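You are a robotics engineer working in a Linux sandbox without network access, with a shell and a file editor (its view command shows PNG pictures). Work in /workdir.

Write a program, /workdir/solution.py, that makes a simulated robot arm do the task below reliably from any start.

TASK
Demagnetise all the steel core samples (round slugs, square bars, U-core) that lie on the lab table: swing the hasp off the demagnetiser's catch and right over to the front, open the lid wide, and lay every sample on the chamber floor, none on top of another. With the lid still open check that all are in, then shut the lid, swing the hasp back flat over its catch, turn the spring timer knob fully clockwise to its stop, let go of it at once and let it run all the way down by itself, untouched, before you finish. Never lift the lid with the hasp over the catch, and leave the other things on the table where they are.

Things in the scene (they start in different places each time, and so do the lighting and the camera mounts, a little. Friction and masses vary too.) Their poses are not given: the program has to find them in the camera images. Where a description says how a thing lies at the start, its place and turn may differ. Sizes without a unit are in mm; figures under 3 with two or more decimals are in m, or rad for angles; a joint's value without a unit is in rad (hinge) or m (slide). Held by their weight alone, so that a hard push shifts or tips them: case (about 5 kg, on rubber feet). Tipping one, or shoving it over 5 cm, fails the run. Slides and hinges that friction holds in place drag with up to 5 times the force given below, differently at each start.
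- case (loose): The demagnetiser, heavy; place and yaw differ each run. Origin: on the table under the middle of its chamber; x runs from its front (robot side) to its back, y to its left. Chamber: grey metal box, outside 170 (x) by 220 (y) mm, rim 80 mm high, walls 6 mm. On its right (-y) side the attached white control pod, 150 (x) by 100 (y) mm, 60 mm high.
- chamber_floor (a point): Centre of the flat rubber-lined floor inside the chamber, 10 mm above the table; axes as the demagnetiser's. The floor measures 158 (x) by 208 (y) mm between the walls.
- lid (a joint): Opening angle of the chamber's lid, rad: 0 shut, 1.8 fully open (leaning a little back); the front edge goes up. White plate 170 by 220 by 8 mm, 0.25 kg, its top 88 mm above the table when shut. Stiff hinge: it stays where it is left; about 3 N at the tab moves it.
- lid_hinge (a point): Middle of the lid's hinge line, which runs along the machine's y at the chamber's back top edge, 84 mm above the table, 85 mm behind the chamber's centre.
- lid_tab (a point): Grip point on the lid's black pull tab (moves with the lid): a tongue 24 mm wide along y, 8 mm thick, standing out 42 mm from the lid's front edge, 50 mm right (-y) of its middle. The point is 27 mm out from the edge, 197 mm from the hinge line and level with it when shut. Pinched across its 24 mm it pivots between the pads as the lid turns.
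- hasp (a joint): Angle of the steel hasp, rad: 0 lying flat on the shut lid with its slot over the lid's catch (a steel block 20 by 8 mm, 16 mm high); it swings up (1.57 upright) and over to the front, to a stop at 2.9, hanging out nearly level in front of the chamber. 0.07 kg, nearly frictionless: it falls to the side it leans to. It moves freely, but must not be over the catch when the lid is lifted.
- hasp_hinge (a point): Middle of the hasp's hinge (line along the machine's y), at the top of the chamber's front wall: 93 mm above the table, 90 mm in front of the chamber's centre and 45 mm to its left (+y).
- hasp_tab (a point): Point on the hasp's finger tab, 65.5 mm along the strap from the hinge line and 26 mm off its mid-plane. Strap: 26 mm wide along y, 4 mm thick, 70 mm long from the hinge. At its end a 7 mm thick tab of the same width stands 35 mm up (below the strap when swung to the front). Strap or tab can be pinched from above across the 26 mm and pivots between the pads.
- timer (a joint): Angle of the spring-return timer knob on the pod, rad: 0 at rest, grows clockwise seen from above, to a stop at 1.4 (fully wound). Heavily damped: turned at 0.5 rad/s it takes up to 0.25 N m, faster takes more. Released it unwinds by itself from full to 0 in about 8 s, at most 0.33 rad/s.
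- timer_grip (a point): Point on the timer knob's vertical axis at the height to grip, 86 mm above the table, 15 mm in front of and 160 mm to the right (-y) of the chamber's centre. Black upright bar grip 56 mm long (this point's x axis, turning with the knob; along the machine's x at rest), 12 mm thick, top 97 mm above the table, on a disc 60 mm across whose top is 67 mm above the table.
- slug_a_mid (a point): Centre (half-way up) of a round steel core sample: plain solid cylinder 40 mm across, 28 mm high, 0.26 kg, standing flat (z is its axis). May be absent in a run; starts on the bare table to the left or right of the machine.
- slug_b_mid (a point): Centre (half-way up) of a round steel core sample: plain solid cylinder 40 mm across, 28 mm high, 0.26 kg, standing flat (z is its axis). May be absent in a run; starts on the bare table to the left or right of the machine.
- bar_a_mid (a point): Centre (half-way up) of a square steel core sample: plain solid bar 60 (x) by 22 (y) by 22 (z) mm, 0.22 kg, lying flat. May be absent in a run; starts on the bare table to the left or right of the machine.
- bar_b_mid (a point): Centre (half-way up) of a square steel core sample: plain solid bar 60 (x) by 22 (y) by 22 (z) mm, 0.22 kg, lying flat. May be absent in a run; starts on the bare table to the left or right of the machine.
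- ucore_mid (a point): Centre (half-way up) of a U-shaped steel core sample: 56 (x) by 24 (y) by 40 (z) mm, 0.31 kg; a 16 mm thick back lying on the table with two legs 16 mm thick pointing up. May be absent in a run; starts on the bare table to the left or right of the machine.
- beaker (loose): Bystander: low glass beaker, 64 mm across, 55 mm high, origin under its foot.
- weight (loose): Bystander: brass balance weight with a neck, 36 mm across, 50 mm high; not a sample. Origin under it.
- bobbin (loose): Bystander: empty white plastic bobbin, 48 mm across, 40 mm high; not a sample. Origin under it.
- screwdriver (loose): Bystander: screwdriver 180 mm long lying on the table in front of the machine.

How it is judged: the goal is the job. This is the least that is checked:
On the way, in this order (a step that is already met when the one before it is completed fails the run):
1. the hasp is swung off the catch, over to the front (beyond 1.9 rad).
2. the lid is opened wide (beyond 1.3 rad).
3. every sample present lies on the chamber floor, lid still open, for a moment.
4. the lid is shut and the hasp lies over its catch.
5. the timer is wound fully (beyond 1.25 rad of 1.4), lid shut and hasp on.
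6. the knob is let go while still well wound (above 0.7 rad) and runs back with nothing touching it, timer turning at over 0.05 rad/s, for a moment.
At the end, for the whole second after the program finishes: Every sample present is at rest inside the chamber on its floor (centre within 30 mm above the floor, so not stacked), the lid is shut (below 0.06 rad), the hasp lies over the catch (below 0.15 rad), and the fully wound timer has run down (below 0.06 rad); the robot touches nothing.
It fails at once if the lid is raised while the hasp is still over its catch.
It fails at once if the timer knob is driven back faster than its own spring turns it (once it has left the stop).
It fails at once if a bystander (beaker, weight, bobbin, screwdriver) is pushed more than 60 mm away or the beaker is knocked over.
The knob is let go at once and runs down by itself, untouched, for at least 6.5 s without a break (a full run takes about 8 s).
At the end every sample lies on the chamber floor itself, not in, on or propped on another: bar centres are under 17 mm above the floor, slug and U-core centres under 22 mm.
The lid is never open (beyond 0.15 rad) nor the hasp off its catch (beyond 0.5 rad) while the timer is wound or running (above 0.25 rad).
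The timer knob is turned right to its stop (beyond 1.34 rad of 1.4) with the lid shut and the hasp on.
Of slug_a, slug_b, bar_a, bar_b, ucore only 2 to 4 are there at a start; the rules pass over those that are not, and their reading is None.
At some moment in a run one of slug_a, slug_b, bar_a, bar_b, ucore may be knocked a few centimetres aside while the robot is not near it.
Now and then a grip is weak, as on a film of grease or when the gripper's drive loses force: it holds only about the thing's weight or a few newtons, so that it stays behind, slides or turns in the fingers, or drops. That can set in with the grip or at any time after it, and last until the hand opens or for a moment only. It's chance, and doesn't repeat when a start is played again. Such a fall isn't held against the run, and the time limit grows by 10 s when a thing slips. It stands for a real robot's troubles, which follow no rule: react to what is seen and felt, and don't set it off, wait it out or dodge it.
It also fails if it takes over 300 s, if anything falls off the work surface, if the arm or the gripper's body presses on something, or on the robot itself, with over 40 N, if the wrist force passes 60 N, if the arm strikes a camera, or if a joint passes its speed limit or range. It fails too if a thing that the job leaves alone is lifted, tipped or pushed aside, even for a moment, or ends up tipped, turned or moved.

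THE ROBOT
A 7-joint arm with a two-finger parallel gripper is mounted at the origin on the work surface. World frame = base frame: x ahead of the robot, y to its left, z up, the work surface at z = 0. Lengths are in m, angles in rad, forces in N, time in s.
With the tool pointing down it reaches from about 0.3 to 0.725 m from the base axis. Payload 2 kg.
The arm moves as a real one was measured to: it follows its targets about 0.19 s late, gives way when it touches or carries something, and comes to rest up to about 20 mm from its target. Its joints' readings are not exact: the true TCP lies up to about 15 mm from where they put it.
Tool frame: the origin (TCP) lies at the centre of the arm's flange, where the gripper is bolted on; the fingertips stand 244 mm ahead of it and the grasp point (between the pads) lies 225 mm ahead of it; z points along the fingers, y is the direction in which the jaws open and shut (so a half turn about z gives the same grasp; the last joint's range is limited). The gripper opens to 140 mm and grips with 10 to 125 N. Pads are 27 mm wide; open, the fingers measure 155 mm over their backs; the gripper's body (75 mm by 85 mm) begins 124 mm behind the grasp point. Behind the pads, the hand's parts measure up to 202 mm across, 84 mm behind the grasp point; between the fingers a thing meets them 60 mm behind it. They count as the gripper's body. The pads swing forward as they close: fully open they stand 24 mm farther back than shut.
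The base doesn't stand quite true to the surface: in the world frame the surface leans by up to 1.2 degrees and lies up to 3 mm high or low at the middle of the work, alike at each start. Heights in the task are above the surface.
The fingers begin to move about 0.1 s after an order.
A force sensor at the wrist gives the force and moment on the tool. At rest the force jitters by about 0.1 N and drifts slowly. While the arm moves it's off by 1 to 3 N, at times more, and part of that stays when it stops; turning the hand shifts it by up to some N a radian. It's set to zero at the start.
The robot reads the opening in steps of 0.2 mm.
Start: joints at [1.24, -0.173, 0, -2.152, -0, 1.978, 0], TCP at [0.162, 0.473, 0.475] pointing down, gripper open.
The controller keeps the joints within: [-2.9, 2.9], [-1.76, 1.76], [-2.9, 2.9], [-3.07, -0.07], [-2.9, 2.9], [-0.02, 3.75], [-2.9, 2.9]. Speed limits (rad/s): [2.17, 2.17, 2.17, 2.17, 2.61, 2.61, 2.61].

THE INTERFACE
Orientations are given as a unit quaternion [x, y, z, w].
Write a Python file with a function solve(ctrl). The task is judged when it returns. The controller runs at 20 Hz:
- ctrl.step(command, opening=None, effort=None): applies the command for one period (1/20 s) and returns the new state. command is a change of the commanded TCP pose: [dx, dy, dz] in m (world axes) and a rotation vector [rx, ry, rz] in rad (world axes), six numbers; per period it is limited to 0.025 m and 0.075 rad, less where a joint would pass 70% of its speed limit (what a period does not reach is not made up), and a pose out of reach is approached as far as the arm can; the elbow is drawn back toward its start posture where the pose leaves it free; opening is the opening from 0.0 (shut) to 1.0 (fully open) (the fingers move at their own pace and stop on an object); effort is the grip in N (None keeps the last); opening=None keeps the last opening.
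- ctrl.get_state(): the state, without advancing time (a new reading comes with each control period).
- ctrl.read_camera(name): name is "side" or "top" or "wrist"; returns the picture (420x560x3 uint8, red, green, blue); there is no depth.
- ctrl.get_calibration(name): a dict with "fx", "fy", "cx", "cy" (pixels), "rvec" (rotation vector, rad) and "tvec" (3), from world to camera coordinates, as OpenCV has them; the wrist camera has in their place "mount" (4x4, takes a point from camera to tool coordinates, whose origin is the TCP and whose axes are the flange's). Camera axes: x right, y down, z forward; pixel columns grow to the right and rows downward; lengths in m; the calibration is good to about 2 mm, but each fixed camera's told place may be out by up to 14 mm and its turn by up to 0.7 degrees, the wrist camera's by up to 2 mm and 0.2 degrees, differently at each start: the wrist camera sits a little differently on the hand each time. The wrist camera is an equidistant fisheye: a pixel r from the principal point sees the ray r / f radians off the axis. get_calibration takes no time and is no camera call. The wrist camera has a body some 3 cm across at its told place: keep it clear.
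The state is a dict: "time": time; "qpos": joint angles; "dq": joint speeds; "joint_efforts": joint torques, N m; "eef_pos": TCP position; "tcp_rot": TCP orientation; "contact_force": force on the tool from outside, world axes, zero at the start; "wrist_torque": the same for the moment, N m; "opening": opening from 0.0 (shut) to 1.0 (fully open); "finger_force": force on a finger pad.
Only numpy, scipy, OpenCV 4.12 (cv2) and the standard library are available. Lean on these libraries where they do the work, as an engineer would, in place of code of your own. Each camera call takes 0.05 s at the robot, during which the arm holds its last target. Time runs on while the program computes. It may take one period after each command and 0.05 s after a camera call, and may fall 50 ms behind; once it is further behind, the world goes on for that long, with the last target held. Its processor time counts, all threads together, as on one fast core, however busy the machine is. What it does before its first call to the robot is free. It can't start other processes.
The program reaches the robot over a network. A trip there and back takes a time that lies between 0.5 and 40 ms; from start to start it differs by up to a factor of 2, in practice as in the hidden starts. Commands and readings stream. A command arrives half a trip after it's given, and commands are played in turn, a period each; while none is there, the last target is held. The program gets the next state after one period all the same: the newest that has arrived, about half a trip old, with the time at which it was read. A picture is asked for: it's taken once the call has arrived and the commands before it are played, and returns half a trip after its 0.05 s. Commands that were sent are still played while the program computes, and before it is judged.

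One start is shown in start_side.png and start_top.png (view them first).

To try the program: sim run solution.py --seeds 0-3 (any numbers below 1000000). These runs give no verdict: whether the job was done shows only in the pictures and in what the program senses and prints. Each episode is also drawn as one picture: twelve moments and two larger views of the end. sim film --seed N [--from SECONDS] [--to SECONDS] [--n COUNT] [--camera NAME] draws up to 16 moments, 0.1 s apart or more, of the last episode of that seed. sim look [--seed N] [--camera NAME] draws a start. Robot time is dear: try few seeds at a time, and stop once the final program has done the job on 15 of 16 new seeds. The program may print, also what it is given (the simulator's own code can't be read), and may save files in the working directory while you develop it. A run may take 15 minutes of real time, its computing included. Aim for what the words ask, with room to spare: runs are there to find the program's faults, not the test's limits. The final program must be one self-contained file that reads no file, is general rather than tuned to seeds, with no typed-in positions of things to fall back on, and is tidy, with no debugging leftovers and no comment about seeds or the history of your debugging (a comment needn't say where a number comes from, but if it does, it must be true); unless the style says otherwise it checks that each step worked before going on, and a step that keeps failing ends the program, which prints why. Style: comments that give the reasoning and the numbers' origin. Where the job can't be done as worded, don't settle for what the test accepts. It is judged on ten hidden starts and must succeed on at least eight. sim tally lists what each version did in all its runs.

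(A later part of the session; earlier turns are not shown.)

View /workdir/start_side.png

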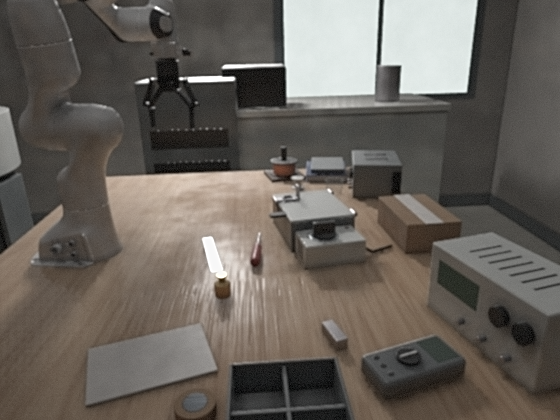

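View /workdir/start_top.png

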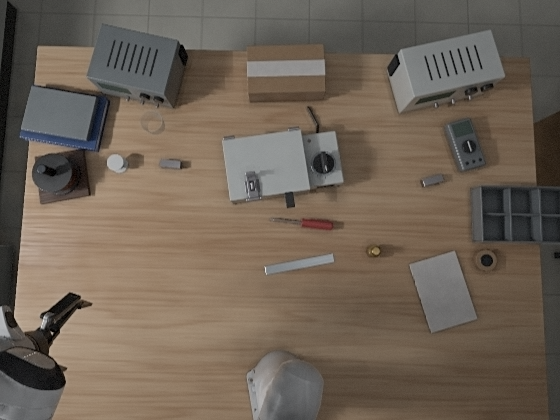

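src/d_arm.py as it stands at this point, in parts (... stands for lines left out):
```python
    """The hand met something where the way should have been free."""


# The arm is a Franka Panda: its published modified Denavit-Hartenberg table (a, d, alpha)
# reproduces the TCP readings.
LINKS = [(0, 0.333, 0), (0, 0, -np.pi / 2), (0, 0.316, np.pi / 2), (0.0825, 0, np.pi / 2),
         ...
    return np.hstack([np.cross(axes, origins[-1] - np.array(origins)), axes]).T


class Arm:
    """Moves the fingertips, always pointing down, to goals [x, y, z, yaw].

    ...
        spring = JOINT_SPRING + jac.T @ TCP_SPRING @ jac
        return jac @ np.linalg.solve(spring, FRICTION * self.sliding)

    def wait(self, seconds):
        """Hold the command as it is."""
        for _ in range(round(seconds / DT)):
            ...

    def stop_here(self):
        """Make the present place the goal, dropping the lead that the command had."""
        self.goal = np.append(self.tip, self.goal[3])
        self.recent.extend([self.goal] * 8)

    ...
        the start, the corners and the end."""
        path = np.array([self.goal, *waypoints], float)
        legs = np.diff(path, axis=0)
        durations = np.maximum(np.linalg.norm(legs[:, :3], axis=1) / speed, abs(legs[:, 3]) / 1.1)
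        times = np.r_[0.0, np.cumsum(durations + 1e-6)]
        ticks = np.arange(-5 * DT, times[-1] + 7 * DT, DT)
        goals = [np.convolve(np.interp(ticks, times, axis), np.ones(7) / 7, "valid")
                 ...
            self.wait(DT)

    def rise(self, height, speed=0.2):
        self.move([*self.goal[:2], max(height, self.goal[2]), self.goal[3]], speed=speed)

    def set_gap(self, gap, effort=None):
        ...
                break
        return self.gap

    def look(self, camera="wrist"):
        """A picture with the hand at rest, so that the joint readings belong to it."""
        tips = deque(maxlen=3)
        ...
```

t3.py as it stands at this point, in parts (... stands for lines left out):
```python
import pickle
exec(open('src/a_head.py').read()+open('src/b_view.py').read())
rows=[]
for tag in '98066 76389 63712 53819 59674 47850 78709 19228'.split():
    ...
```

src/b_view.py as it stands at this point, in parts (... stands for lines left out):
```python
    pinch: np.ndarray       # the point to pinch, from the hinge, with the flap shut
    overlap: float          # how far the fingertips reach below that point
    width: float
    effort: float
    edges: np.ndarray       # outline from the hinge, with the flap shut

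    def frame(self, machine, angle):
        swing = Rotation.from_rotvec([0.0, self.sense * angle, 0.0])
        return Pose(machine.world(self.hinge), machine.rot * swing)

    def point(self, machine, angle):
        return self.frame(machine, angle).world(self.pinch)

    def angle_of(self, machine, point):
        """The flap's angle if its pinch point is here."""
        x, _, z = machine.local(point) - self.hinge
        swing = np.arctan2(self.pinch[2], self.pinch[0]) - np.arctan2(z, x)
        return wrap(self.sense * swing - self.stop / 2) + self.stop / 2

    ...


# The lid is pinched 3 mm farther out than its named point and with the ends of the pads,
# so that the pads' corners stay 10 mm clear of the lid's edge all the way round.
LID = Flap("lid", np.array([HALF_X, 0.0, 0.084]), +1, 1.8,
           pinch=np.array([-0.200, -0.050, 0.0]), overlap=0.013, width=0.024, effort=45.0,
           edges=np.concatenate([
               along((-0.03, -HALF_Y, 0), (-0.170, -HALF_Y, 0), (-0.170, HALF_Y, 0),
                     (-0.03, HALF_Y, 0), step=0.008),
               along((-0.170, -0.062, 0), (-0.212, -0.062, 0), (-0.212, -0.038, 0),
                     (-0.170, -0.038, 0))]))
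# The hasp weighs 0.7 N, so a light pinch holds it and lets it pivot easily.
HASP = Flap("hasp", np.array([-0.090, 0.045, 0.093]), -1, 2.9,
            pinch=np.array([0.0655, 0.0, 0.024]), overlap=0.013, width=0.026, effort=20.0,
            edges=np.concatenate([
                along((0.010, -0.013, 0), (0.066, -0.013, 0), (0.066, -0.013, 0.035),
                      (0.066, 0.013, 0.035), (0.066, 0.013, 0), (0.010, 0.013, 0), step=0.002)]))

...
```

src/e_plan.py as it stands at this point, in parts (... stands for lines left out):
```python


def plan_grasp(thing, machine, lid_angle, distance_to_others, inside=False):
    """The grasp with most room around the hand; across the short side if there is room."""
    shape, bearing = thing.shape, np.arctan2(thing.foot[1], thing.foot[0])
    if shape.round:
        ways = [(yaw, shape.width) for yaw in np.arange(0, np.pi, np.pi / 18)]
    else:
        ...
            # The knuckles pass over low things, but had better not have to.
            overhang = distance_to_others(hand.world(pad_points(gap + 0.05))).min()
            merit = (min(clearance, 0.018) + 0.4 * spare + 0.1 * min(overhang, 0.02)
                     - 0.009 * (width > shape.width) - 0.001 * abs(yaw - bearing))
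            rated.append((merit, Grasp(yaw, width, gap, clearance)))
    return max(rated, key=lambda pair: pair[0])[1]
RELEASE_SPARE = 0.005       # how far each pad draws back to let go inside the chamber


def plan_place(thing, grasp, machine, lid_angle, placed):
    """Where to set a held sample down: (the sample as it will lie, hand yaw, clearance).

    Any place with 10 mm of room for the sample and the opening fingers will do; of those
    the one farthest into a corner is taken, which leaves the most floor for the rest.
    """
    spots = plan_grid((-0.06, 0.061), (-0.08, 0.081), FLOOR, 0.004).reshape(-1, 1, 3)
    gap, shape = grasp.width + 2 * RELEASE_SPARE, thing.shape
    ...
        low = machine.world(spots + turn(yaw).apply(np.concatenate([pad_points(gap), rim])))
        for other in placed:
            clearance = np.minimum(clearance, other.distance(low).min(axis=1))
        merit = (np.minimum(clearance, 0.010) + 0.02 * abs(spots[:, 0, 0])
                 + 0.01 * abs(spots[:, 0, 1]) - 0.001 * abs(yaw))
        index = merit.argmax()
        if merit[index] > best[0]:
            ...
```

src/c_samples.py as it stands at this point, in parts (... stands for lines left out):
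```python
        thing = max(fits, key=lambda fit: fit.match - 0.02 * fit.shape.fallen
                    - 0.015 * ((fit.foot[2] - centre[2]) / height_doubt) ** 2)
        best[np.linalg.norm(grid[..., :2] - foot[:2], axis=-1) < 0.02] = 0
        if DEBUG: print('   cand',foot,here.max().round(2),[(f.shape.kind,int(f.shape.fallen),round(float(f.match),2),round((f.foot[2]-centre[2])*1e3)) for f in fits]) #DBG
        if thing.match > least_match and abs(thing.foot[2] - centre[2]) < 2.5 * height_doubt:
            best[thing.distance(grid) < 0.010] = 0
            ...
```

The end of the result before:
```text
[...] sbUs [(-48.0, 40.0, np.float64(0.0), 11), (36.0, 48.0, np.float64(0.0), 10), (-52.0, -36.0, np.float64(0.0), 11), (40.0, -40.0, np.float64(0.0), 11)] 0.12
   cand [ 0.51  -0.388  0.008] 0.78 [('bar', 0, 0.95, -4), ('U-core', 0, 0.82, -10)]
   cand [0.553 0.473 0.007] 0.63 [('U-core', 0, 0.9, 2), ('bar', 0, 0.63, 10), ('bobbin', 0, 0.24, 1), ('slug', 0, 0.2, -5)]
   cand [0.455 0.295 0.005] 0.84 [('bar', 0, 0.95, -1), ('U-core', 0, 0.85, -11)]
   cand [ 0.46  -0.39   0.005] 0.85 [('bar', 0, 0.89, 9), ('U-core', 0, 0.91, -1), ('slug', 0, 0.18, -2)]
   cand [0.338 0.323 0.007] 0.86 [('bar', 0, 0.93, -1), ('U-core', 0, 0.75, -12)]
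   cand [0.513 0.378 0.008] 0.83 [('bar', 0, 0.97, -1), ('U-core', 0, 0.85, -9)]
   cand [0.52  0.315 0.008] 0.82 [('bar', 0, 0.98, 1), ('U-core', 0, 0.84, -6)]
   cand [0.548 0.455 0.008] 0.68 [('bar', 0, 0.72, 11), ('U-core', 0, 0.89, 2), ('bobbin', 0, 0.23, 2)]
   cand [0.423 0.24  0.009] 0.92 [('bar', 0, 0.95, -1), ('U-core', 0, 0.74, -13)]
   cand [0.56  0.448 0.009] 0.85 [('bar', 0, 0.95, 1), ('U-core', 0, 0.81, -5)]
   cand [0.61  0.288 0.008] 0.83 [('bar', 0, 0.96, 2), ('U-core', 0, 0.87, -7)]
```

```bash
cd /workdir; python3 - <<'E'
s=open('src/d_arm.py').read()
a=s.index('class Arm:'); b=s.index('    def wait(self')
s=s[:a]+'''def goal_at(point, yaw, lean=0.0):
    """A goal for the arm: fingertip place, yaw (0: camera on the robot's side) and the
    angle by which the fingers point outward from straight down."""
    return np.r_[point, yaw, lean]


def attitude(goal):
    return Rotation.from_euler("xyz", [np.pi, -goal[4], goal[3]])


def twist_between(old, new):
    return np.r_[new.origin - old.origin, (new.rot * old.rot.inv()).as_rotvec()]


def moved(pose, twist):
    return Pose(pose.origin + twist[:3], Rotation.from_rotvec(twist[3:]) * pose.rot)


class Arm:
    """Moves the fingertips to goals.

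    The joints stick and the arm sags, so it stops short of its target.  Most of the
    friction is met by leading the command; an integrator (`trim`) adds whatever else it
    takes to bring the measured tips to the goal.
    """

    BUMP = 20.0         # N; well above the sensor's errors, half the limit for the hand's body

    def __init__(self, ctrl):
        self.ctrl = ctrl
        self.calibration = {name: ctrl.get_calibration(name) for name in ("top", "wrist")}
        self.state = ctrl.get_state()
        self.sent = self.wanted = Pose(np.array(self.state["eef_pos"]), self.rot)
        self.trim, self.rot_trim = np.zeros(3), np.zeros(3)
        self.sliding = np.zeros(7)      # -1 to 1: the way each joint was last asked to turn
        self.goal = goal_at(self.tip, self.yaw)
        self.recent = deque([self.goal] * 8, maxlen=8)
        self.forces = deque([np.zeros(3)], maxlen=3)
        self.opening, self.effort = 1.0, 40.0
        self.held = None                # the opening on the thing in hand, if any

    @property
    def rot(self):
        return Rotation.from_quat(self.state["tcp_rot"])

    @property
    def yaw(self):
        return Pose(np.zeros(3), self.rot).yaw

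    @property
    def tip(self):
        return np.array(self.state["eef_pos"]) + self.rot.apply([0.0, 0.0, TIP])

    @property
    def gap(self):
        return self.state["opening"] * STROKE

    @property
    def force(self):
        return np.mean(self.forces, axis=0)

    @property
    def time(self):
        return self.state["time"]

    def step(self, goal, trim_along=np.eye(3), trim_turn=True):
        """One control period toward `goal`.  `trim_along` projects the error that the
        integrator may act on: against something rigid it would only build up force."""
        self.goal = np.array(goal, float)
        self.recent.append(self.goal)
        # The arm is due where the goal was about 0.23 s ago (its lag plus the network's).
        due = np.mean(list(self.recent)[:-2], axis=0)
        # Gains of 2 /s and less leave a wide phase margin with that lag.
        self.trim = np.clip(self.trim + 2.0 * DT * trim_along @ (due[:3] - self.tip), -0.05, 0.05)
        if trim_turn:
            error = (attitude(due) * self.rot.inv()).as_rotvec()
            self.rot_trim = np.clip(self.rot_trim + 1.5 * DT * error, -0.04, 0.04)
        rot = attitude(self.goal)
        flange = Pose(self.goal[:3] - rot.apply([0.0, 0.0, TIP]), rot)
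        wanted = moved(flange, np.r_[self.trim, self.rot_trim])
        command = twist_between(self.sent, moved(wanted, self.friction_lead(wanted)))
        command = np.r_[limited(command[:3], 0.024), limited(command[3:], 0.07)]
        self.sent = moved(self.sent, command)
        self.state = self.ctrl.step(command, opening=self.opening, effort=self.effort)
        self.forces.append(np.array(self.state["contact_force"]))
        if self.held is not None and self.gap < self.held - 0.006:
            self.held = None
            raise Slipped

    def friction_lead(self, wanted):
        """The offset of the command whose spring force just meets the joints' friction."""
        jac = jacobian(self.state["qpos"])
        asked = np.linalg.lstsq(jac, twist_between(self.wanted, wanted), rcond=None)[0]
        self.wanted = wanted
        # Friction is taken to reverse over 0.008 rad of asked travel.
        self.sliding = np.clip(self.sliding + asked / 0.004, -1, 1)
        spring = JOINT_SPRING + jac.T @ TCP_SPRING @ jac
        return jac @ np.linalg.solve(spring, FRICTION * self.sliding)

'''+s[b:]
s=s.replace('''# The arm is a Franka''','''class Slipped(Exception):
    """The fingers closed further: what they held is gone."""


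# The arm is a Franka''')
s=s.replace("self.goal = np.append(self.tip, self.goal[3])","self.goal = np.r_[self.tip, self.goal[3:]]")
s=s.replace("np.linalg.norm(legs[:, :3], axis=1) / speed, abs(legs[:, 3]) / 1.1)","np.linalg.norm(legs[:, :3], axis=1) / speed,\n                               np.hypot(legs[:, 3] / 1.1, legs[:, 4] / 0.5))")
s=s.replace("max(height, self.goal[2]), self.goal[3]]","max(height, self.goal[2]), *self.goal[3:]]")
s=s.replace('''    def look(self''','''    def grip(self, width, effort):
        """Close on a thing of this width; True if that is what the fingers met.  The soft
        pads read up to 4 mm less than the thing."""
        self.set_gap(0.0, effort)
        if -0.006 < self.await_fingers() - width < 0.004:
            self.held = self.gap
        return self.held is not None

    def release(self, gap):
        self.held = None
        self.set_gap(gap)
        self.await_fingers()

    def look(self''')
open('src/d_arm.py','w').write(s)

s=open('src/b_view.py').read()
s=s.replace("    effort: float\n","    effort: float\n    lean: float             # of the hand that holds it\n")
s=s.replace("overlap=0.013, width=0.024, effort=45.0,\n","overlap=0.013, width=0.024, effort=45.0,\n           lean=0.25,\n")
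s=s.replace("overlap=0.013, width=0.026, effort=20.0,\n","overlap=0.013, width=0.026, effort=20.0,\n            lean=0.0,\n")
s=s.replace("all the way round.\n","all the way round.  The open\n# lid's tab can lie beyond the reach of an upright hand; leaning it gains 0.1 m.\n")
s=s.replace('''    def point(self, machine, angle):
        return self.frame(machine, angle).world(self.pinch)

    def angle_of(self, machine, point):
        """The flap's angle if its pinch point is here."""
        x, _, z = machine.local(point) - self.hinge
''','''    def past_pinch(self, machine):
        """From the pinched point to the (shut) fingertips."""
        fingers = turn(machine.yaw).apply([np.sin(self.lean), 0.0, -np.cos(self.lean)])
        return (self.overlap + tip_retreat(self.width)) * fingers

    def tip_for(self, machine, angle):
        """Where the fingertips are when they hold the flap at this angle."""
        return self.frame(machine, angle).world(self.pinch) + self.past_pinch(machine)

    def angle_of(self, machine, tip):
        """The flap's angle when it is held by fingertips at this place."""
        x, _, z = machine.local(tip - self.past_pinch(machine)) - self.hinge
''')
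open('src/b_view.py','w').write(s)

s=open('src/e_plan.py').read()
s=s.replace('''    """The grasp with most room around the hand; across the short side if there is room."""
    shape, bearing = thing.shape, np.arctan2(thing.foot[1], thing.foot[0])
''','''    """The grasp with most room around the hand.  Given room, a bar is taken across its short
    side and a U-core by its legs, where the pads hold it above its centre of mass."""
    shape, bearing = thing.shape, np.arctan2(thing.foot[1], thing.foot[0])
    preferred = shape.length if shape.kind == "U-core" else shape.width
''')
s=s.replace("(width > shape.width)","(width != preferred)")
s=s.replace("def plan_place(thing, grasp, machine, lid_angle, placed):","def plan_place(thing, grasp, machine, lid_angle, placed, entry):")
s=s.replace('''    Any place with 10 mm of room for the sample and the opening fingers will do; of those
    the one farthest into a corner is taken, which leaves the most floor for the rest.
''','''    Any place with 11 mm of room for the sample and the opening fingers will do.  Of those
    a corner leaves the most floor for the rest, and one far from the `entry` over the rim
    means that later samples are not carried over earlier ones.
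''')
s=s.replace('''        merit = (np.minimum(clearance, 0.010) + 0.02 * abs(spots[:, 0, 0])
                 + 0.01 * abs(spots[:, 0, 1]) - 0.001 * abs(yaw))''','''        merit = (np.minimum(clearance, 0.011) + 0.015 * abs(spots[:, 0, :2]).sum(axis=1)
                 + 0.01 * np.linalg.norm(spots[:, 0, :2] - entry, axis=1) - 0.002 * abs(yaw))''')
open('src/e_plan.py','w').write(s)
E
cat > src/f_job.py <<'E'

# ----------------------------------------------------------------------------- the job

TRIES = 4
LID_OPEN = 1.72             # past upright, out of the hand's way, but short of the stop
CARRY = 0.135               # fingertip height that takes a sagging sample over the 80 mm rim
WIND_STOP = 1.4


class Job:
    def __init__(self, ctrl):
        self.arm = Arm(ctrl)
        self.machine = None
        self.lid_angle = 0.0
        self.placed = []            # samples seen in the chamber
        self.dropped = set()        # kinds of sample that may have fallen over

    def report(self, text):
        print(f"{self.arm.time:5.1f} s  {text}")

    def run(self):
        self.machine = spot_machine(self.arm.look("top"))
        left_views = self.survey_side(+1)       # the arm starts on the left
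        self.measure_machine()
        self.set_hasp(shut=False)
        self.set_lid(shut=False)
        self.load_samples(left_views)
        self.set_lid(shut=True)
        self.set_hasp(shut=True)
        self.run_timer()

    # --- getting about

    def over(self, x, y, z, lean=0.0):
        """A goal given in the machine's frame, the hand square to the machine."""
        return goal_at(self.machine.world([x, y, z]), self.machine.yaw, lean)

    def room_at(self, goal):
        """The hand's distance from the machine at a goal."""
        gap = max(self.arm.gap, self.arm.opening * STROKE)
        hand = Pose(goal[:3], Rotation.from_euler("yz", [-goal[4], goal[3]]))
        points = self.machine.local(hand.world(hand_points(gap)))
        return machine_clearance(points, self.lid_angle, inside=False).min()

    def travel(self, *goals, speed=0.3):
        """Move through the goals, round the front of the open lid where it is in the way."""
        path = [self.arm.goal]
        for goal in goals:
            rooms = [self.room_at(g) for g in np.linspace(path[-1], goal, 25)]
            if min(rooms) < min(0.025, rooms[0] - 0.002, rooms[-1] - 0.002):
                ends = self.machine.local([path[-1][:3], goal[:3]])
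                height = max(CARRY, *ends[:, 2])
                for (x, y, _), end in zip(ends, (path[-1], goal)):
                    path.append(np.r_[self.machine.world([min(x, -0.06), y, height]), end[3:]])
            path.append(goal)
        self.arm.move(*path[1:], speed=speed)

    def look_from(self, goal):
        self.travel(goal)
        return self.arm.look()

    # --- the machine's pose

    def measure_machine(self):
        """From over the lid the camera sees its outline and none of the walls below it."""
        for _ in range(TRIES):
            first = self.look_from(self.over(0.07, 0.04, 0.21))
            self.machine = fit_edges([first], fit_level(first, self.machine, 0.045), SHUT_EDGES)
            second = self.look_from(self.over(0.05, -0.07, 0.17))
            self.machine = fit_edges([first, second], self.machine, SHUT_EDGES, (4, 3, 2))
            if edge_score([first, second], self.machine, SHUT_EDGES) > 0.65:
                return self.report(f"machine at {self.machine.origin.round(3)}, "
                                   f"yaw {self.machine.yaw:.2f}")
        raise Failure("the wrist camera cannot make out the machine's outline")

    def follow_machine(self, view, edges):
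        """Catch the little that the loose case may have shifted."""
        self.machine = fit_edges([view], self.machine, edges, (4, 3, 2), slide_only=True)

    # --- hasp and lid

    def pinch(self, flap, angle):
        """Take hold of a flap from above."""
        arm, tip = self.arm, flap.tip_for(self.machine, angle)
        arm.set_gap(flap.width + 0.026)
        above = goal_at(tip + 0.05 * UP, self.machine.yaw, flap.lean)
        arm.move(np.r_[above[:2], max(above[2], arm.goal[2]), above[3:]], above)
        arm.settle(0.003)
        landed = arm.lower(tip[2], speed=0.06)
        return not landed and arm.grip(flap.width, flap.effort)

    def swing(self, flap, target, press=False):
        """Lead a pinched flap along its arc; True if it got there.

        The integrator pushes along the arc, through the hinge's friction.  Across the arc
        the hand gives way, which absorbs the error in the hinge's place.  With `press` the
        target lies beyond a stop, and arriving means feeling that stop.
        """
        arm, machine = self.arm, self.machine
        start, free = flap.angle_of(machine, arm.tip), arm.force
        radius, way = np.linalg.norm(flap.pinch), np.sign(target - start)
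        angle, drags = start, [0.0]
        for tick in range(round(20 / DT)):
            left = abs(target - angle) * radius
            # Up to 0.08 m/s, easing in over 0.5 s and out to a touch at 0.015 m/s.
            speed = min(0.08, 0.008 * (tick + 1), 0.015 + 1.2 * max(left - 0.015 * press, 0))
            angle += way * min(left, speed * DT) / radius
            tip = flap.tip_for(machine, angle)
            ahead = flap.tip_for(machine, angle + way * 0.001) - tip
            ahead /= np.linalg.norm(ahead)
            load = arm.force - free
            drag = -load @ ahead
            across = load + drag * ahead
            arm.trim += GIVE * (across - limited(across, 2.0))      # 2 N: the sensor's error
            arm.step(goal_at(tip, machine.yaw, flap.lean), np.outer(ahead, ahead))
            reached = flap.angle_of(machine, arm.tip)
            if DEBUG and tick%12==0: print('     %.2f %.2f %.1f'%(angle,reached,drag),across.round(1),(arm.trim*1e3).round(),round(arm.gap*1e3,1)) #DBG
            if press and reached < 0.06 and drag > np.median(drags[-20:]) + 5.0:
                if DEBUG: print('     pressed',reached,drag) #DBG
                arrived = True
                break
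            if reached > 0.06:
                drags.append(drag)
            arrived = way * (target - reached) * radius < 0.002
            # The stiffest hinge takes 15 N; much more than that means that something is caught.
            if arrived or np.linalg.norm(load) > 27.0:
                arrived = arrived and not press
                break
        arm.stop_here()
        arm.relax(free)
        return arrived

    def move_flap(self, flap, angle, target, press=False):
        """Pinch, swing and let go; returns whether that felt right and the angle reached."""
        arm = self.arm
        try:
            done = self.pinch(flap, angle) and self.swing(flap, target, press)
        except Slipped:
            self.report(f"the {flap.name} slipped out of the fingers")
            arm.stop_here()
            done = False
        reached = flap.angle_of(self.machine, arm.tip)
        arm.release(flap.width + 0.026)
        return done, reached

    def set_hasp(self, shut):
        """The hasp falls to the side it leans to, so it is either flat or at its stop."""
        for _ in range(TRIES):
            # Let go just short of the end: it settles the rest of the way by itself.
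            self.move_flap(HASP, HASP.stop if shut else 0.0, 0.08 if shut else HASP.stop - 0.1)
            self.arm.rise(self.machine.origin[2] + 0.18)
            self.arm.set_gap(STROKE)
            view = self.look_from(self.over(0.02, 0.0, 0.18))
            self.follow_machine(view, SHUT_EDGES)
            flat, front = (edge_score([view], HASP.frame(self.machine, angle), HASP.edges, 2)
                           for angle in (0.0, HASP.stop))
            if DEBUG: print('   hasp',flat,front,HASP.seen_angle([view],self.machine)) #DBG
            if (flat > front + 0.15) if shut else (front > flat + 0.15):
                return self.report("hasp is " + ("over its catch" if shut else "off, at the front"))
        raise Failure("the hasp will not " + ("go back on" if shut else "come off"))

    def set_lid(self, shut):
        for _ in range(TRIES):
            # Aiming 0.07 rad (14 mm) beyond shut makes sure that the rim is felt.
            done, reached = self.move_flap(LID, self.lid_angle, -0.07 if shut else LID_OPEN, shut)
            # Look from above the whole sweep of the tab, which is 0.30 m high.
            self.arm.rise(self.machine.origin[2] + 0.33)
            self.arm.set_gap(STROKE)
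            self.arm.move(self.over(0.09, -0.02, 0.33, LID.lean))
            seen, score = LID.seen_angle([self.arm.look()], self.machine)
            if DEBUG: print('   lid',done,reached,seen,score) #DBG
            # The hand knows the angle better than the camera, unless the tab slid in it.
            agreed = abs(seen - reached) < 0.1
            self.lid_angle = max(reached, 0.0) if done and agreed else seen
            if (done and agreed) if shut else self.lid_angle > 1.6:
                return self.report(f"lid is at {self.lid_angle:.2f} rad")
        raise Failure("the lid will not " + ("shut" if shut else "open wide"))

    # --- samples

    def shapes(self):
        return [s for s in SHAPES if not s.fallen or s.kind in self.dropped]

    def survey_side(self, side):
        """Two views, 0.12 m apart, that cover the reachable table on one side of the
        machine.  The wide-open hand keeps 50 mm from the side of the open lid."""
        y = side * max(0.33, side * self.machine.origin[1] + 0.27)
        self.arm.set_gap(STROKE)
        places = [(0.48, y + side * 0.04, 0.24), (0.59, y, 0.24)]
        places.sort(key=lambda place: np.linalg.norm(place - self.arm.goal[:3]))
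        return [self.look_from(goal_at(place, 0.0)) for place in places]

    def samples_in(self, views, radius=0.29):
        """The samples on the table under these views."""
        centre = np.mean([view.pose.origin for view in views], axis=0)
        centre[2] = self.machine.origin[2]
        evidence = [table_evidence(view, self.machine) for view in views]
        things = find_things(evidence, centre, radius, self.shapes())
        if DEBUG: print('   table',[(t.shape.kind,t.shape.fallen,t.foot.round(3),round(float(t.match),2)) for t in things]) #DBG
        return [thing for thing in things if thing.shape.kind != "bobbin"]

    def look_in_chamber(self):
        self.arm.set_gap(STROKE)
        view = self.look_from(self.over(0.045, 0.0, 0.19))
        self.follow_machine(view, OPEN_EDGES)
        shapes = [s for s in self.shapes() if s.kind != "bobbin"]
        self.placed = find_things([chamber_evidence(view, self.machine)],
                                  self.machine.world([0, 0, FLOOR]), 0.11, shapes, least_match=0.5)
        if DEBUG: print('   chamber',[(t.shape.kind,t.shape.fallen,self.machine.local(t.foot).round(3),round(float(t.match),2)) for t in self.placed]) #DBG

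    def find_again(self, thing, view, radius):
        """The same sample in a new view, or None.  Its height is kept: that came from two
        views, and one view tells it poorly."""
        evidence = [table_evidence(view, self.machine)]
        near = find_things(evidence, thing.foot, radius, self.shapes(), height_doubt=0.004)
        near = [t for t in near if t.shape.kind != "bobbin"]
        if not near:
            return None
        found = min(near, key=lambda t: np.linalg.norm(t.foot - thing.foot))
        if DEBUG: print('   again',found.shape.kind,found.shape.fallen,found.foot.round(4),round(found.yaw,2),round(found.match,2)) #DBG
        found.foot[2] = thing.foot[2]
        return fit_thing(evidence, found, height_doubt=0.0001)

    def approach(self, thing):
        """Bring the open hand over a sample: (the sample as now seen, its grasp) or None."""
        arm = self.arm
        arm.set_gap(0.09)
        # First the camera goes nearly over it, to see what is next to it.
        goal = goal_at(thing.foot + turn(self.machine.yaw).apply([0.04, 0.0, 0.15]), self.machine.yaw)
        away = turn(self.machine.yaw).apply([-0.01, 0.0, 0.0])
        while self.room_at(goal) < 0.025 or np.hypot(*goal[:2]) > 0.75:
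            goal[:3] += away
        view = self.look_from(goal)
        thing = self.find_again(thing, view, radius=0.09)       # it may have been knocked aside
        if thing is None:
            return None
        grasp = plan_grasp(thing, self.machine, self.lid_angle, Clutter(view, thing).distance)
        if DEBUG: print('   ',grasp) #DBG
        # Then it is measured once more with the hand turned as it will grip.
        arm.set_gap(grasp.gap)
        self.travel(goal_at(thing.foot + 0.11 * UP, grasp.yaw))
        arm.settle(0.004, patience=0.8)
        closer = self.find_again(thing, arm.look(), radius=0.02)
        if closer is None:
            return None
        if not thing.shape.round:
            grasp.yaw += wrap(closer.yaw - thing.yaw, np.pi / 2)
        return closer, grasp

    def pick(self, thing, grasp):
        """Go down on a sample and grip it; False if the fingers did not get round it."""
        arm = self.arm
        height = thing.foot[2] + GRIP_HEIGHT - tip_retreat(grasp.width)
        arm.move(goal_at(np.r_[thing.foot[:2], arm.goal[2]], grasp.yaw))
        arm.settle(0.002, patience=1.0)
        if TOUCH: #DBG
            arm.lower(height+.004,.07);r=arm.lower(height-.015,.015,3.5);print('   TOUCH',r,(arm.tip[2]+tip_retreat(arm.gap)-thing.foot[2])*1e3) #DBG
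            arm.rise(arm.tip[2]+.004,.05);arm.settle(.002,1) #DBG
        elif arm.lower(height, speed=0.07):
            if arm.tip[2] > height + 0.010:     # not the table: a finger is on top of something
                return False
            arm.rise(arm.tip[2] + 0.004)
            arm.settle(0.002, patience=1.0)
        # 50 N on each pad is over ten times the heaviest sample's weight.
        return arm.grip(grasp.width, 50.0)

    def set_down(self, thing, grasp):
        """Carry the sample in hand into the chamber and stand it on the floor."""
        arm, machine = self.arm, self.machine
        x, y, _ = machine.local(thing.foot)
        if y > HALF_Y:              # over the left wall
            entry = np.array([-0.02, HALF_Y])
            route = [(*entry, CARRY)]
        else:                       # round the pod and its knob, in between them and the hasp
            entry = np.array([-HALF_X, -0.035])
            route = [(min(x, -0.135), y, CARRY), (-0.135, entry[1], CARRY)]
        lying, yaw, room = plan_place(thing, grasp, machine, self.lid_angle, self.placed, entry)
        if DEBUG: print('   place',machine.local(lying.foot).round(3),round(yaw,2),round(room,4)) #DBG
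        arm.rise(thing.foot[2] + 0.04, speed=0.08)      # gently, until clear of its neighbours
        arm.rise(machine.origin[2] + CARRY)
        self.travel(*[goal_at(machine.world(p), yaw) for p in route],
                    goal_at(np.r_[lying.foot[:2], machine.origin[2] + CARRY], yaw), speed=0.25)
        arm.settle(0.003)
        height = lying.foot[2] + GRIP_HEIGHT - tip_retreat(grasp.width)
        # Its weight leaving the hand (2 to 3 N) and a light push tell that it stands.
        touched = arm.lower(height + 0.012, speed=0.08) or arm.lower(height - 0.010, speed=0.025)
        if DEBUG: print('   down',touched,(arm.tip[2]-height)*1e3,(arm.tip-lying.foot)[:2]*1e3) #DBG
        arm.release(grasp.width + 2 * RELEASE_SPARE)

    def move_sample(self, thing):
        """One attempt to move a sample into the chamber; True if it was set down there."""
        arm = self.arm
        found = self.approach(thing)
        if found is None:
            self.report(f"the {thing.shape.kind} is no longer where it was")
            return False
        thing, grasp = found
        done = False
        try:
            if self.pick(thing, grasp):
                self.set_down(thing, grasp)
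                done = True
            else:
                self.report(f"missed the {thing.shape.kind}")
                arm.release(grasp.gap)
        except Slipped:
            self.report(f"the {thing.shape.kind} slipped at {self.machine.local(arm.tip).round(2)}")
            self.dropped.add(thing.shape.kind)
            arm.stop_here()
        arm.rise(arm.goal[2] + 0.03, speed=0.08)
        arm.rise(self.machine.origin[2] + 0.15)
        return done

    def load_samples(self, left_views):
        self.look_in_chamber()
        waiting = self.samples_in(self.survey_side(-1)) + self.samples_in(left_views)
        total = len(waiting)
        for _ in range(TRIES):
            for thing in waiting:
                if self.move_sample(thing):
                    self.report(f"set down a {thing.shape.kind}")
                    self.look_in_chamber()
            waiting = self.samples_in(self.survey_side(+1)) + self.samples_in(self.survey_side(-1))
            self.look_in_chamber()
            total = max(total, len(waiting) + len(self.placed))
            if not waiting:
                return self.report(f"all {total} samples are in: {len(self.placed)}")
        raise Failure("samples")

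    # --- timer

    def wind(self):
        """Turn the gripped knob clockwise; True if its stop was felt where it should be."""
        arm = self.arm
        start, goal = arm.yaw, arm.goal.copy()
        free = arm.state["wrist_torque"][2]
        for _ in range(round(8 / DT)):
            # 0.5 rad/s takes 0.25 N m at most.  Slow down so as to meet the stop softly.
            goal[3] -= DT * (0.5 if start - goal[3] < WIND_STOP - 0.1 else 0.15)
            arm.step(goal, np.zeros((3, 3)), trim_turn=False)
            turned, torque = wrap(start - arm.yaw), arm.state["wrist_torque"][2] - free
            if DEBUG and (turned>1.3 or _%10==0): print('     %.3f %.3f %.2f %.1f'%(start-goal[3],turned,torque,arm.gap*1e3),arm.force.round(1)) #DBG
            if torque > 0.6:
                return turned > WIND_STOP - 0.06
            if turned > WIND_STOP + 0.15:
                break
        return False

    def run_timer(self):
        arm = self.arm
        for _ in range(TRIES):
            view = self.look_from(self.over(0.05, -0.09, 0.17))
            self.follow_machine(view, SHUT_EDGES)
            yaw = self.machine.yaw
            # The fingertips go 9 mm above the disc: 21 mm of the bar lies between the pads.
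            tip = self.machine.world(KNOB + 0.076 * UP)
            arm.set_gap(0.040)
            arm.move(goal_at(tip + 0.09 * UP, yaw), goal_at(tip + 0.05 * UP, yaw))
            arm.settle(0.002)
            try:
                wound = not arm.lower(tip[2], speed=0.06) and arm.grip(0.012, 60.0) and self.wind()
            except Slipped:
                wound = False
            # At 70 mm the pads are outside the circle that the 56 mm bar sweeps.
            released = arm.time
            arm.held = None
            arm.set_gap(0.070)
            while arm.gap < 0.035 and arm.time < released + 2:
                arm.wait(DT)
            arm.rise(tip[2] + 0.07)
            first = knob_angle(arm.look(), self.machine)
            if DEBUG: print('   knob',wound,first,arm.time-released) #DBG
            # It runs back at 0.33 rad/s at most.
            wound = wound and first > WIND_STOP - 0.1 - 0.33 * (arm.time - released)
            self.await_timer(released)
            if wound:
                return self.report("timer was wound to its stop and has run down")
            self.report("the timer did not reach its stop")
        raise Failure("the timer cannot be wound to its stop")

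    def await_timer(self, released):
        """Watch from above until the knob is back at rest; a full run takes about 8 s."""
        self.travel(self.over(0.045, KNOB[1], 0.17))
        while self.arm.time < released + 25:
            angle = knob_angle(self.arm.look(), self.machine)
            if DEBUG: print('     knob %.2f %.1f'%(angle,self.arm.time-released)) #DBG
            if angle < 0.05 and self.arm.time > released + 8:
                return self.arm.wait(1.5)       # the last 0.05 rad are below what is seen
            self.arm.wait(0.8)
        raise Failure("the timer does not run down")


def solve(ctrl):
    job = Job(ctrl)
    try:
        job.run()
    except (Failure, Blocked) as error:
        job.report(f"stopped: {error}")
E
cat > mk.sh <<'E'
cd /workdir
cat src/a_head.py src/b_view.py src/c_samples.py src/d_arm.py src/e_plan.py src/f_job.py > all.py
(cat all.py dev.py; echo "DEBUG=1;TOUCH=${TOUCH:-0}") | grep -v "print('   cand'" > run.py
grep -v '#DBG' all.py > solution.py
E
TOUCH=1 bash mk.sh; sim run run.py --seeds 0
```

```text
seed 0: ran (173.3 s, 3.97 s of it while the program computed)
  peaks (forces smoothed over 0.04 s; joint_speed as a share of its limit): {'wrist_N': 16.58, 'joint_speed': 0.66}
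  printed:
      7.9 s  machine at [ 0.535 -0.115  0.006], yaw -0.19
         -0.01 -0.01 0.0 [0. 0. 0.] [1. 1. 2.] 24.9
         0.47 0.09 7.8 [-2.2 -0.  -2.5] [-3.  2.  6.] 24.9
         1.16 0.91 5.4 [-0.5 -1.2 -5.5] [-14.   2.   4.] 24.9
         1.85 1.68 3.7 [ 2.4 -2.  -3.6] [-16.   1.  -3.] 24.9
         2.43 2.32 1.2 [ 3.3 -0.1 -1.2] [-10.  -1.  -4.] 24.9
         2.72 2.65 1.8 [ 2.2  0.9 -0.1] [-9. -0. -5.] 24.9
       hasp 0.08071844786116221 0.5584190516795927 (np.float64(2.62), np.float64(0.6249627418888425))
     18.2 s  hasp is off, at the front
         -0.01 -0.01 0.0 [0. 0. 0.] [ 1. -2.  1.] 21.9
         0.16 0.02 8.8 [ 4.6 -1.5 -0.7] [ 3. -3.  7.] 21.9
         0.39 0.26 11.1 [ 2.5 -1.9 -1.1] [14. -7. 22.] 21.9
         0.62 0.56 10.9 [ 2.4 -1.6 -1.8] [18. -8. 29.] 21.9
         0.85 0.79 9.9 [ 2.2 -1.1 -2.6] [ 20. -10.  23.] 21.9
         1.09 1.03 8.9 [ 1.5 -0.5 -2.9] [ 20. -11.  20.] 21.9
         1.32 1.26 8.1 [ 0.8 -0.8 -3.4] [ 20. -11.  15.] 21.9
         1.54 1.49 7.6 [ 0.2  0.3 -3. ] [ 19. -11.  12.] 21.9
         1.67 1.66 6.3 [-0.2  0.3 -2.7] [ 15. -10.  10.] 21.9
       lid True 1.7226754845877634 1.62 0.7543776939655172
     29.9 s  lid is at 1.62 rad
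       chamber []
       table [('slug', False, array([ 0.543, -0.46 ,  0.004]), 0.94)]
       table [('bar', False, array([0.564, 0.31 , 0.011]), 0.96), ('slug', False, array([0.435, 0.386, 0.006]), 0.97), ('U-core', False, array([0.501, 0.244, 0.009]), 0.95), ('bobbin', False, array([0.614, 0.462, 0.013]), 0.96)]
       again slug False [ 0.5444 -0.4566  0.0062] 0.56 0.99
        Grasp(yaw=np.float64(-0.6981317007977315), width=0.04, gap=0.06, clearance=np.float32(0.056116953))
       again slug False [ 0.5445 -0.4568  0.0076] 0.03 0.98
       TOUCH True 4.627535670041126
       place [0.032 0.036 0.01 ] -0.19 0.011
       down True 0.43996475100972765 [-0.0302 -0.2813]
     57.4 s  set down a slug
       chamber [('slug', False, array([-0.047,  0.029,  0.02 ]), 0.93)]
       again bar False [0.564  0.3106 0.0124] 2.31 0.99
        Grasp(yaw=np.float64(-0.8347180446493367), width=0.022, gap=0.041999999999999996, clearance=np.float32(0.030378552))
       again bar False [0.5629 0.3124 0.0139] 2.31 0.98
       TOUCH True 0.6999986716798458
       place [-0.036 -0.044  0.01 ] -0.19 0.013
       down True 0.48005571489045246 [0.2486 0.3473]
     76.9 s  set down a bar
       chamber [('slug', False, array([-0.047,  0.029,  0.021]), 0.93), ('U-core', False, array([-0.038, -0.045,  0.016]), 0.8)]
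       again slug False [0.4337 0.387  0.0064] -2.62 0.98
        Grasp(yaw=np.float64(0.6981317007977318), width=0.04, gap=0.06, clearance=np.float32(0.09015641))
       again slug False [0.4329 0.3888 0.0079] -0.26 0.98
       TOUCH True 5.6399078265083835
       place [ 0.032 -0.036  0.01 ] -0.19 0.011
       down True 28.892264543684615 [ 5.1408 -2.7056]
     96.0 s  set down a slug
       chamber [('slug', False, array([-0.047,  0.029,  0.022]), 0.92), ('slug', False, array([ 0.036, -0.042,  0.022]), 0.85), ('U-core', False, array([-0.038, -0.045,  0.017]), 0.79)]
       again U-core False [0.5009 0.2439 0.0099] 0.85 0.98
        Grasp(yaw=np.float64(-0.7170393354473036), width=0.056, gap=0.076, clearance=np.float64(0.17009250047839264))
       again U-core False [0.5002 0.2452 0.0099] 0.86 0.96
       TOUCH True 1.6898147754505142
       place [0.032 0.036 0.01 ] -0.19 0.011
       down True -0.061921286478340554 [-0.0418  0.0361]
    114.8 s  set down a U-core
       chamber [('slug', False, array([-0.047,  0.029,  0.023]), 0.91), ('slug', False, array([ 0.036, -0.042,  0.022]), 0.87), ('U-core', False, array([-0.038, -0.045,  0.017]), 0.79), ('U-core', False, array([0.028, 0.03 , 0.023]), 0.87)]
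       table [('bobbin', False, array([0.615, 0.462, 0.012]), 0.95)]
       table []
       chamber [('slug', False, array([-0.047,  0.029,  0.022]), 0.92), ('slug', False, array([ 0.035, -0.042,  0.022]), 0.86), ('bar', False, array([-0.038, -0.045,  0.021]), 0.81), ('U-core', False, array([0.028, 0.031, 0.023]), 0.88)]
    128.7 s  all 4 samples are in: 4
         1.62 1.62 0.0 [0. 0. 0.] [-3.  4.  2.] 21.9
         1.46 1.60 6.0 [ 0.4 -0.4 -3.2] [-8.  5.  1.] 21.9
         1.22 1.34 8.8 [ 1.4 -0.8 -4. ] [-26.   8. -11.] 21.9
         0.99 1.02 7.7 [ 1.9 -1.6 -3.2] [-25.   6. -14.] 21.9
         0.76 0.80 6.3 [ 1.4 -1.4 -1.5] [-18.   4. -11.] 21.7
         0.52 0.58 5.1 [ 0.9 -0.8 -0.6] [-16.   3.  -9.] 21.7
         0.29 0.36 4.4 [ 0.9 -0.  -0.2] [-15.   3.  -8.] 21.7
         0.11 0.14 4.0 [ 0.3  1.4 -0. ] [-15.   3.  -8.] 21.7
         0.02 0.04 3.5 [ 0.4  1.9 -0. ] [-15.   4.  -6.] 21.7
         -0.02 -0.01 3.5 [-0.2  2.4 -0.1] [-15.   5.  -5.] 21.7
         -0.07 -0.05 3.2 [-0.4  2.3 -0.1] [-15.   5.  -5.] 21.7
         pressed -0.054937022180024164 9.257366370706825
       lid True -0.04839173471829239 0.04 0.9349633971256996
    143.1 s  lid is at 0.00 rad
         2.91 2.92 0.0 [0. 0. 0.] [-8.  5.  4.] 25.3
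         2.43 2.82 9.9 [ 8.  -1.3 -2.9] [-2.  4.  8.] 25.3
         1.74 1.94 5.0 [ 3.9 -0.4 -6.5] [14.  2.  7.] 25.3
         1.06 1.17 2.5 [-0.7  0.2 -5. ] [ 8.  3. -5.] 25.3
         0.47 0.54 1.4 [-2.2  0.5 -2.5] [-2.  4. -7.] 25.3
         0.17 0.18 1.1 [-1.9  0.6 -1.2] [-8.  6. -3.] 25.3
       hasp 0.5875843381418765 0.12549483660355354 (np.float64(0.1), np.float64(0.5427212761443796))
    153.2 s  hasp is over its catch
         0.029 0.000 0.00 9.1 [ 0.4 -1.8  4.8]
         0.279 0.170 0.16 9.1 [ 0.7 -1.7  4.5]
         0.529 0.417 0.17 9.1 [ 1.  -1.3  4.7]
         0.779 0.666 0.16 9.1 [ 0.4 -1.8  4.3]
         1.029 0.916 0.19 9.1 [-0.9 -2.5  3.9]
         1.279 1.165 0.20 9.1 [-1.8 -2.7  3.3]
         1.349 1.305 0.12 9.1 [-2.3 -3.2  3.6]
         1.356 1.315 0.12 9.1 [-2.2 -3.1  3.6]
         1.364 1.325 0.11 9.1 [-2.3 -3.   3.4]
         1.371 1.334 0.11 9.1 [-2.1 -2.9  3.1]
         1.379 1.342 0.11 9.1 [-2.2 -3.   3.2]
         1.386 1.350 0.11 9.1 [-2.1 -3.1  3.2]
         1.394 1.358 0.10 9.1 [-2.3 -3.2  3.3]
         1.401 1.366 0.10 9.1 [-2.3 -3.2  3.2]
         1.409 1.373 0.11 9.1 [-2.4 -3.2  3.3]
         1.416 1.381 0.11 9.1 [-2.4 -3.1  3.4]
         1.424 1.389 0.10 9.1 [-2.6 -3.   3.5]
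         1.431 1.396 0.11 9.1 [-2.6 -2.9  3.3]
         1.439 1.404 0.12 9.1 [-2.7 -2.9  3.2]
         1.446 1.411 0.23 9.1 [-2.6 -2.9  3.2]
         1.454 1.416 0.33 9.1 [-2.5 -2.9  3.4]
         1.461 1.421 0.41 9.1 [-2.4 -3.   3.4]
         1.469 1.426 0.49 9.1 [-2.4 -2.9  3.4]
         1.476 1.431 0.57 9.1 [-2.3 -2.9  3.3]
         1.484 1.435 0.64 9.1 [-2.4 -2.9  3.2]
       knob True 1.0200000000000011 1.4166000000000167
         knob 0.54 3.4
         knob 0.36 4.5
         knob 0.20 5.5
         knob 0.08 6.5
         knob -0.04 7.5
         knob -0.10 8.5
    171.9 s  timer was wound to its stop and has run down
    REC 66157
seed 0 drawn, picture: /workdir/pics/film_12_0.png
1 run
```

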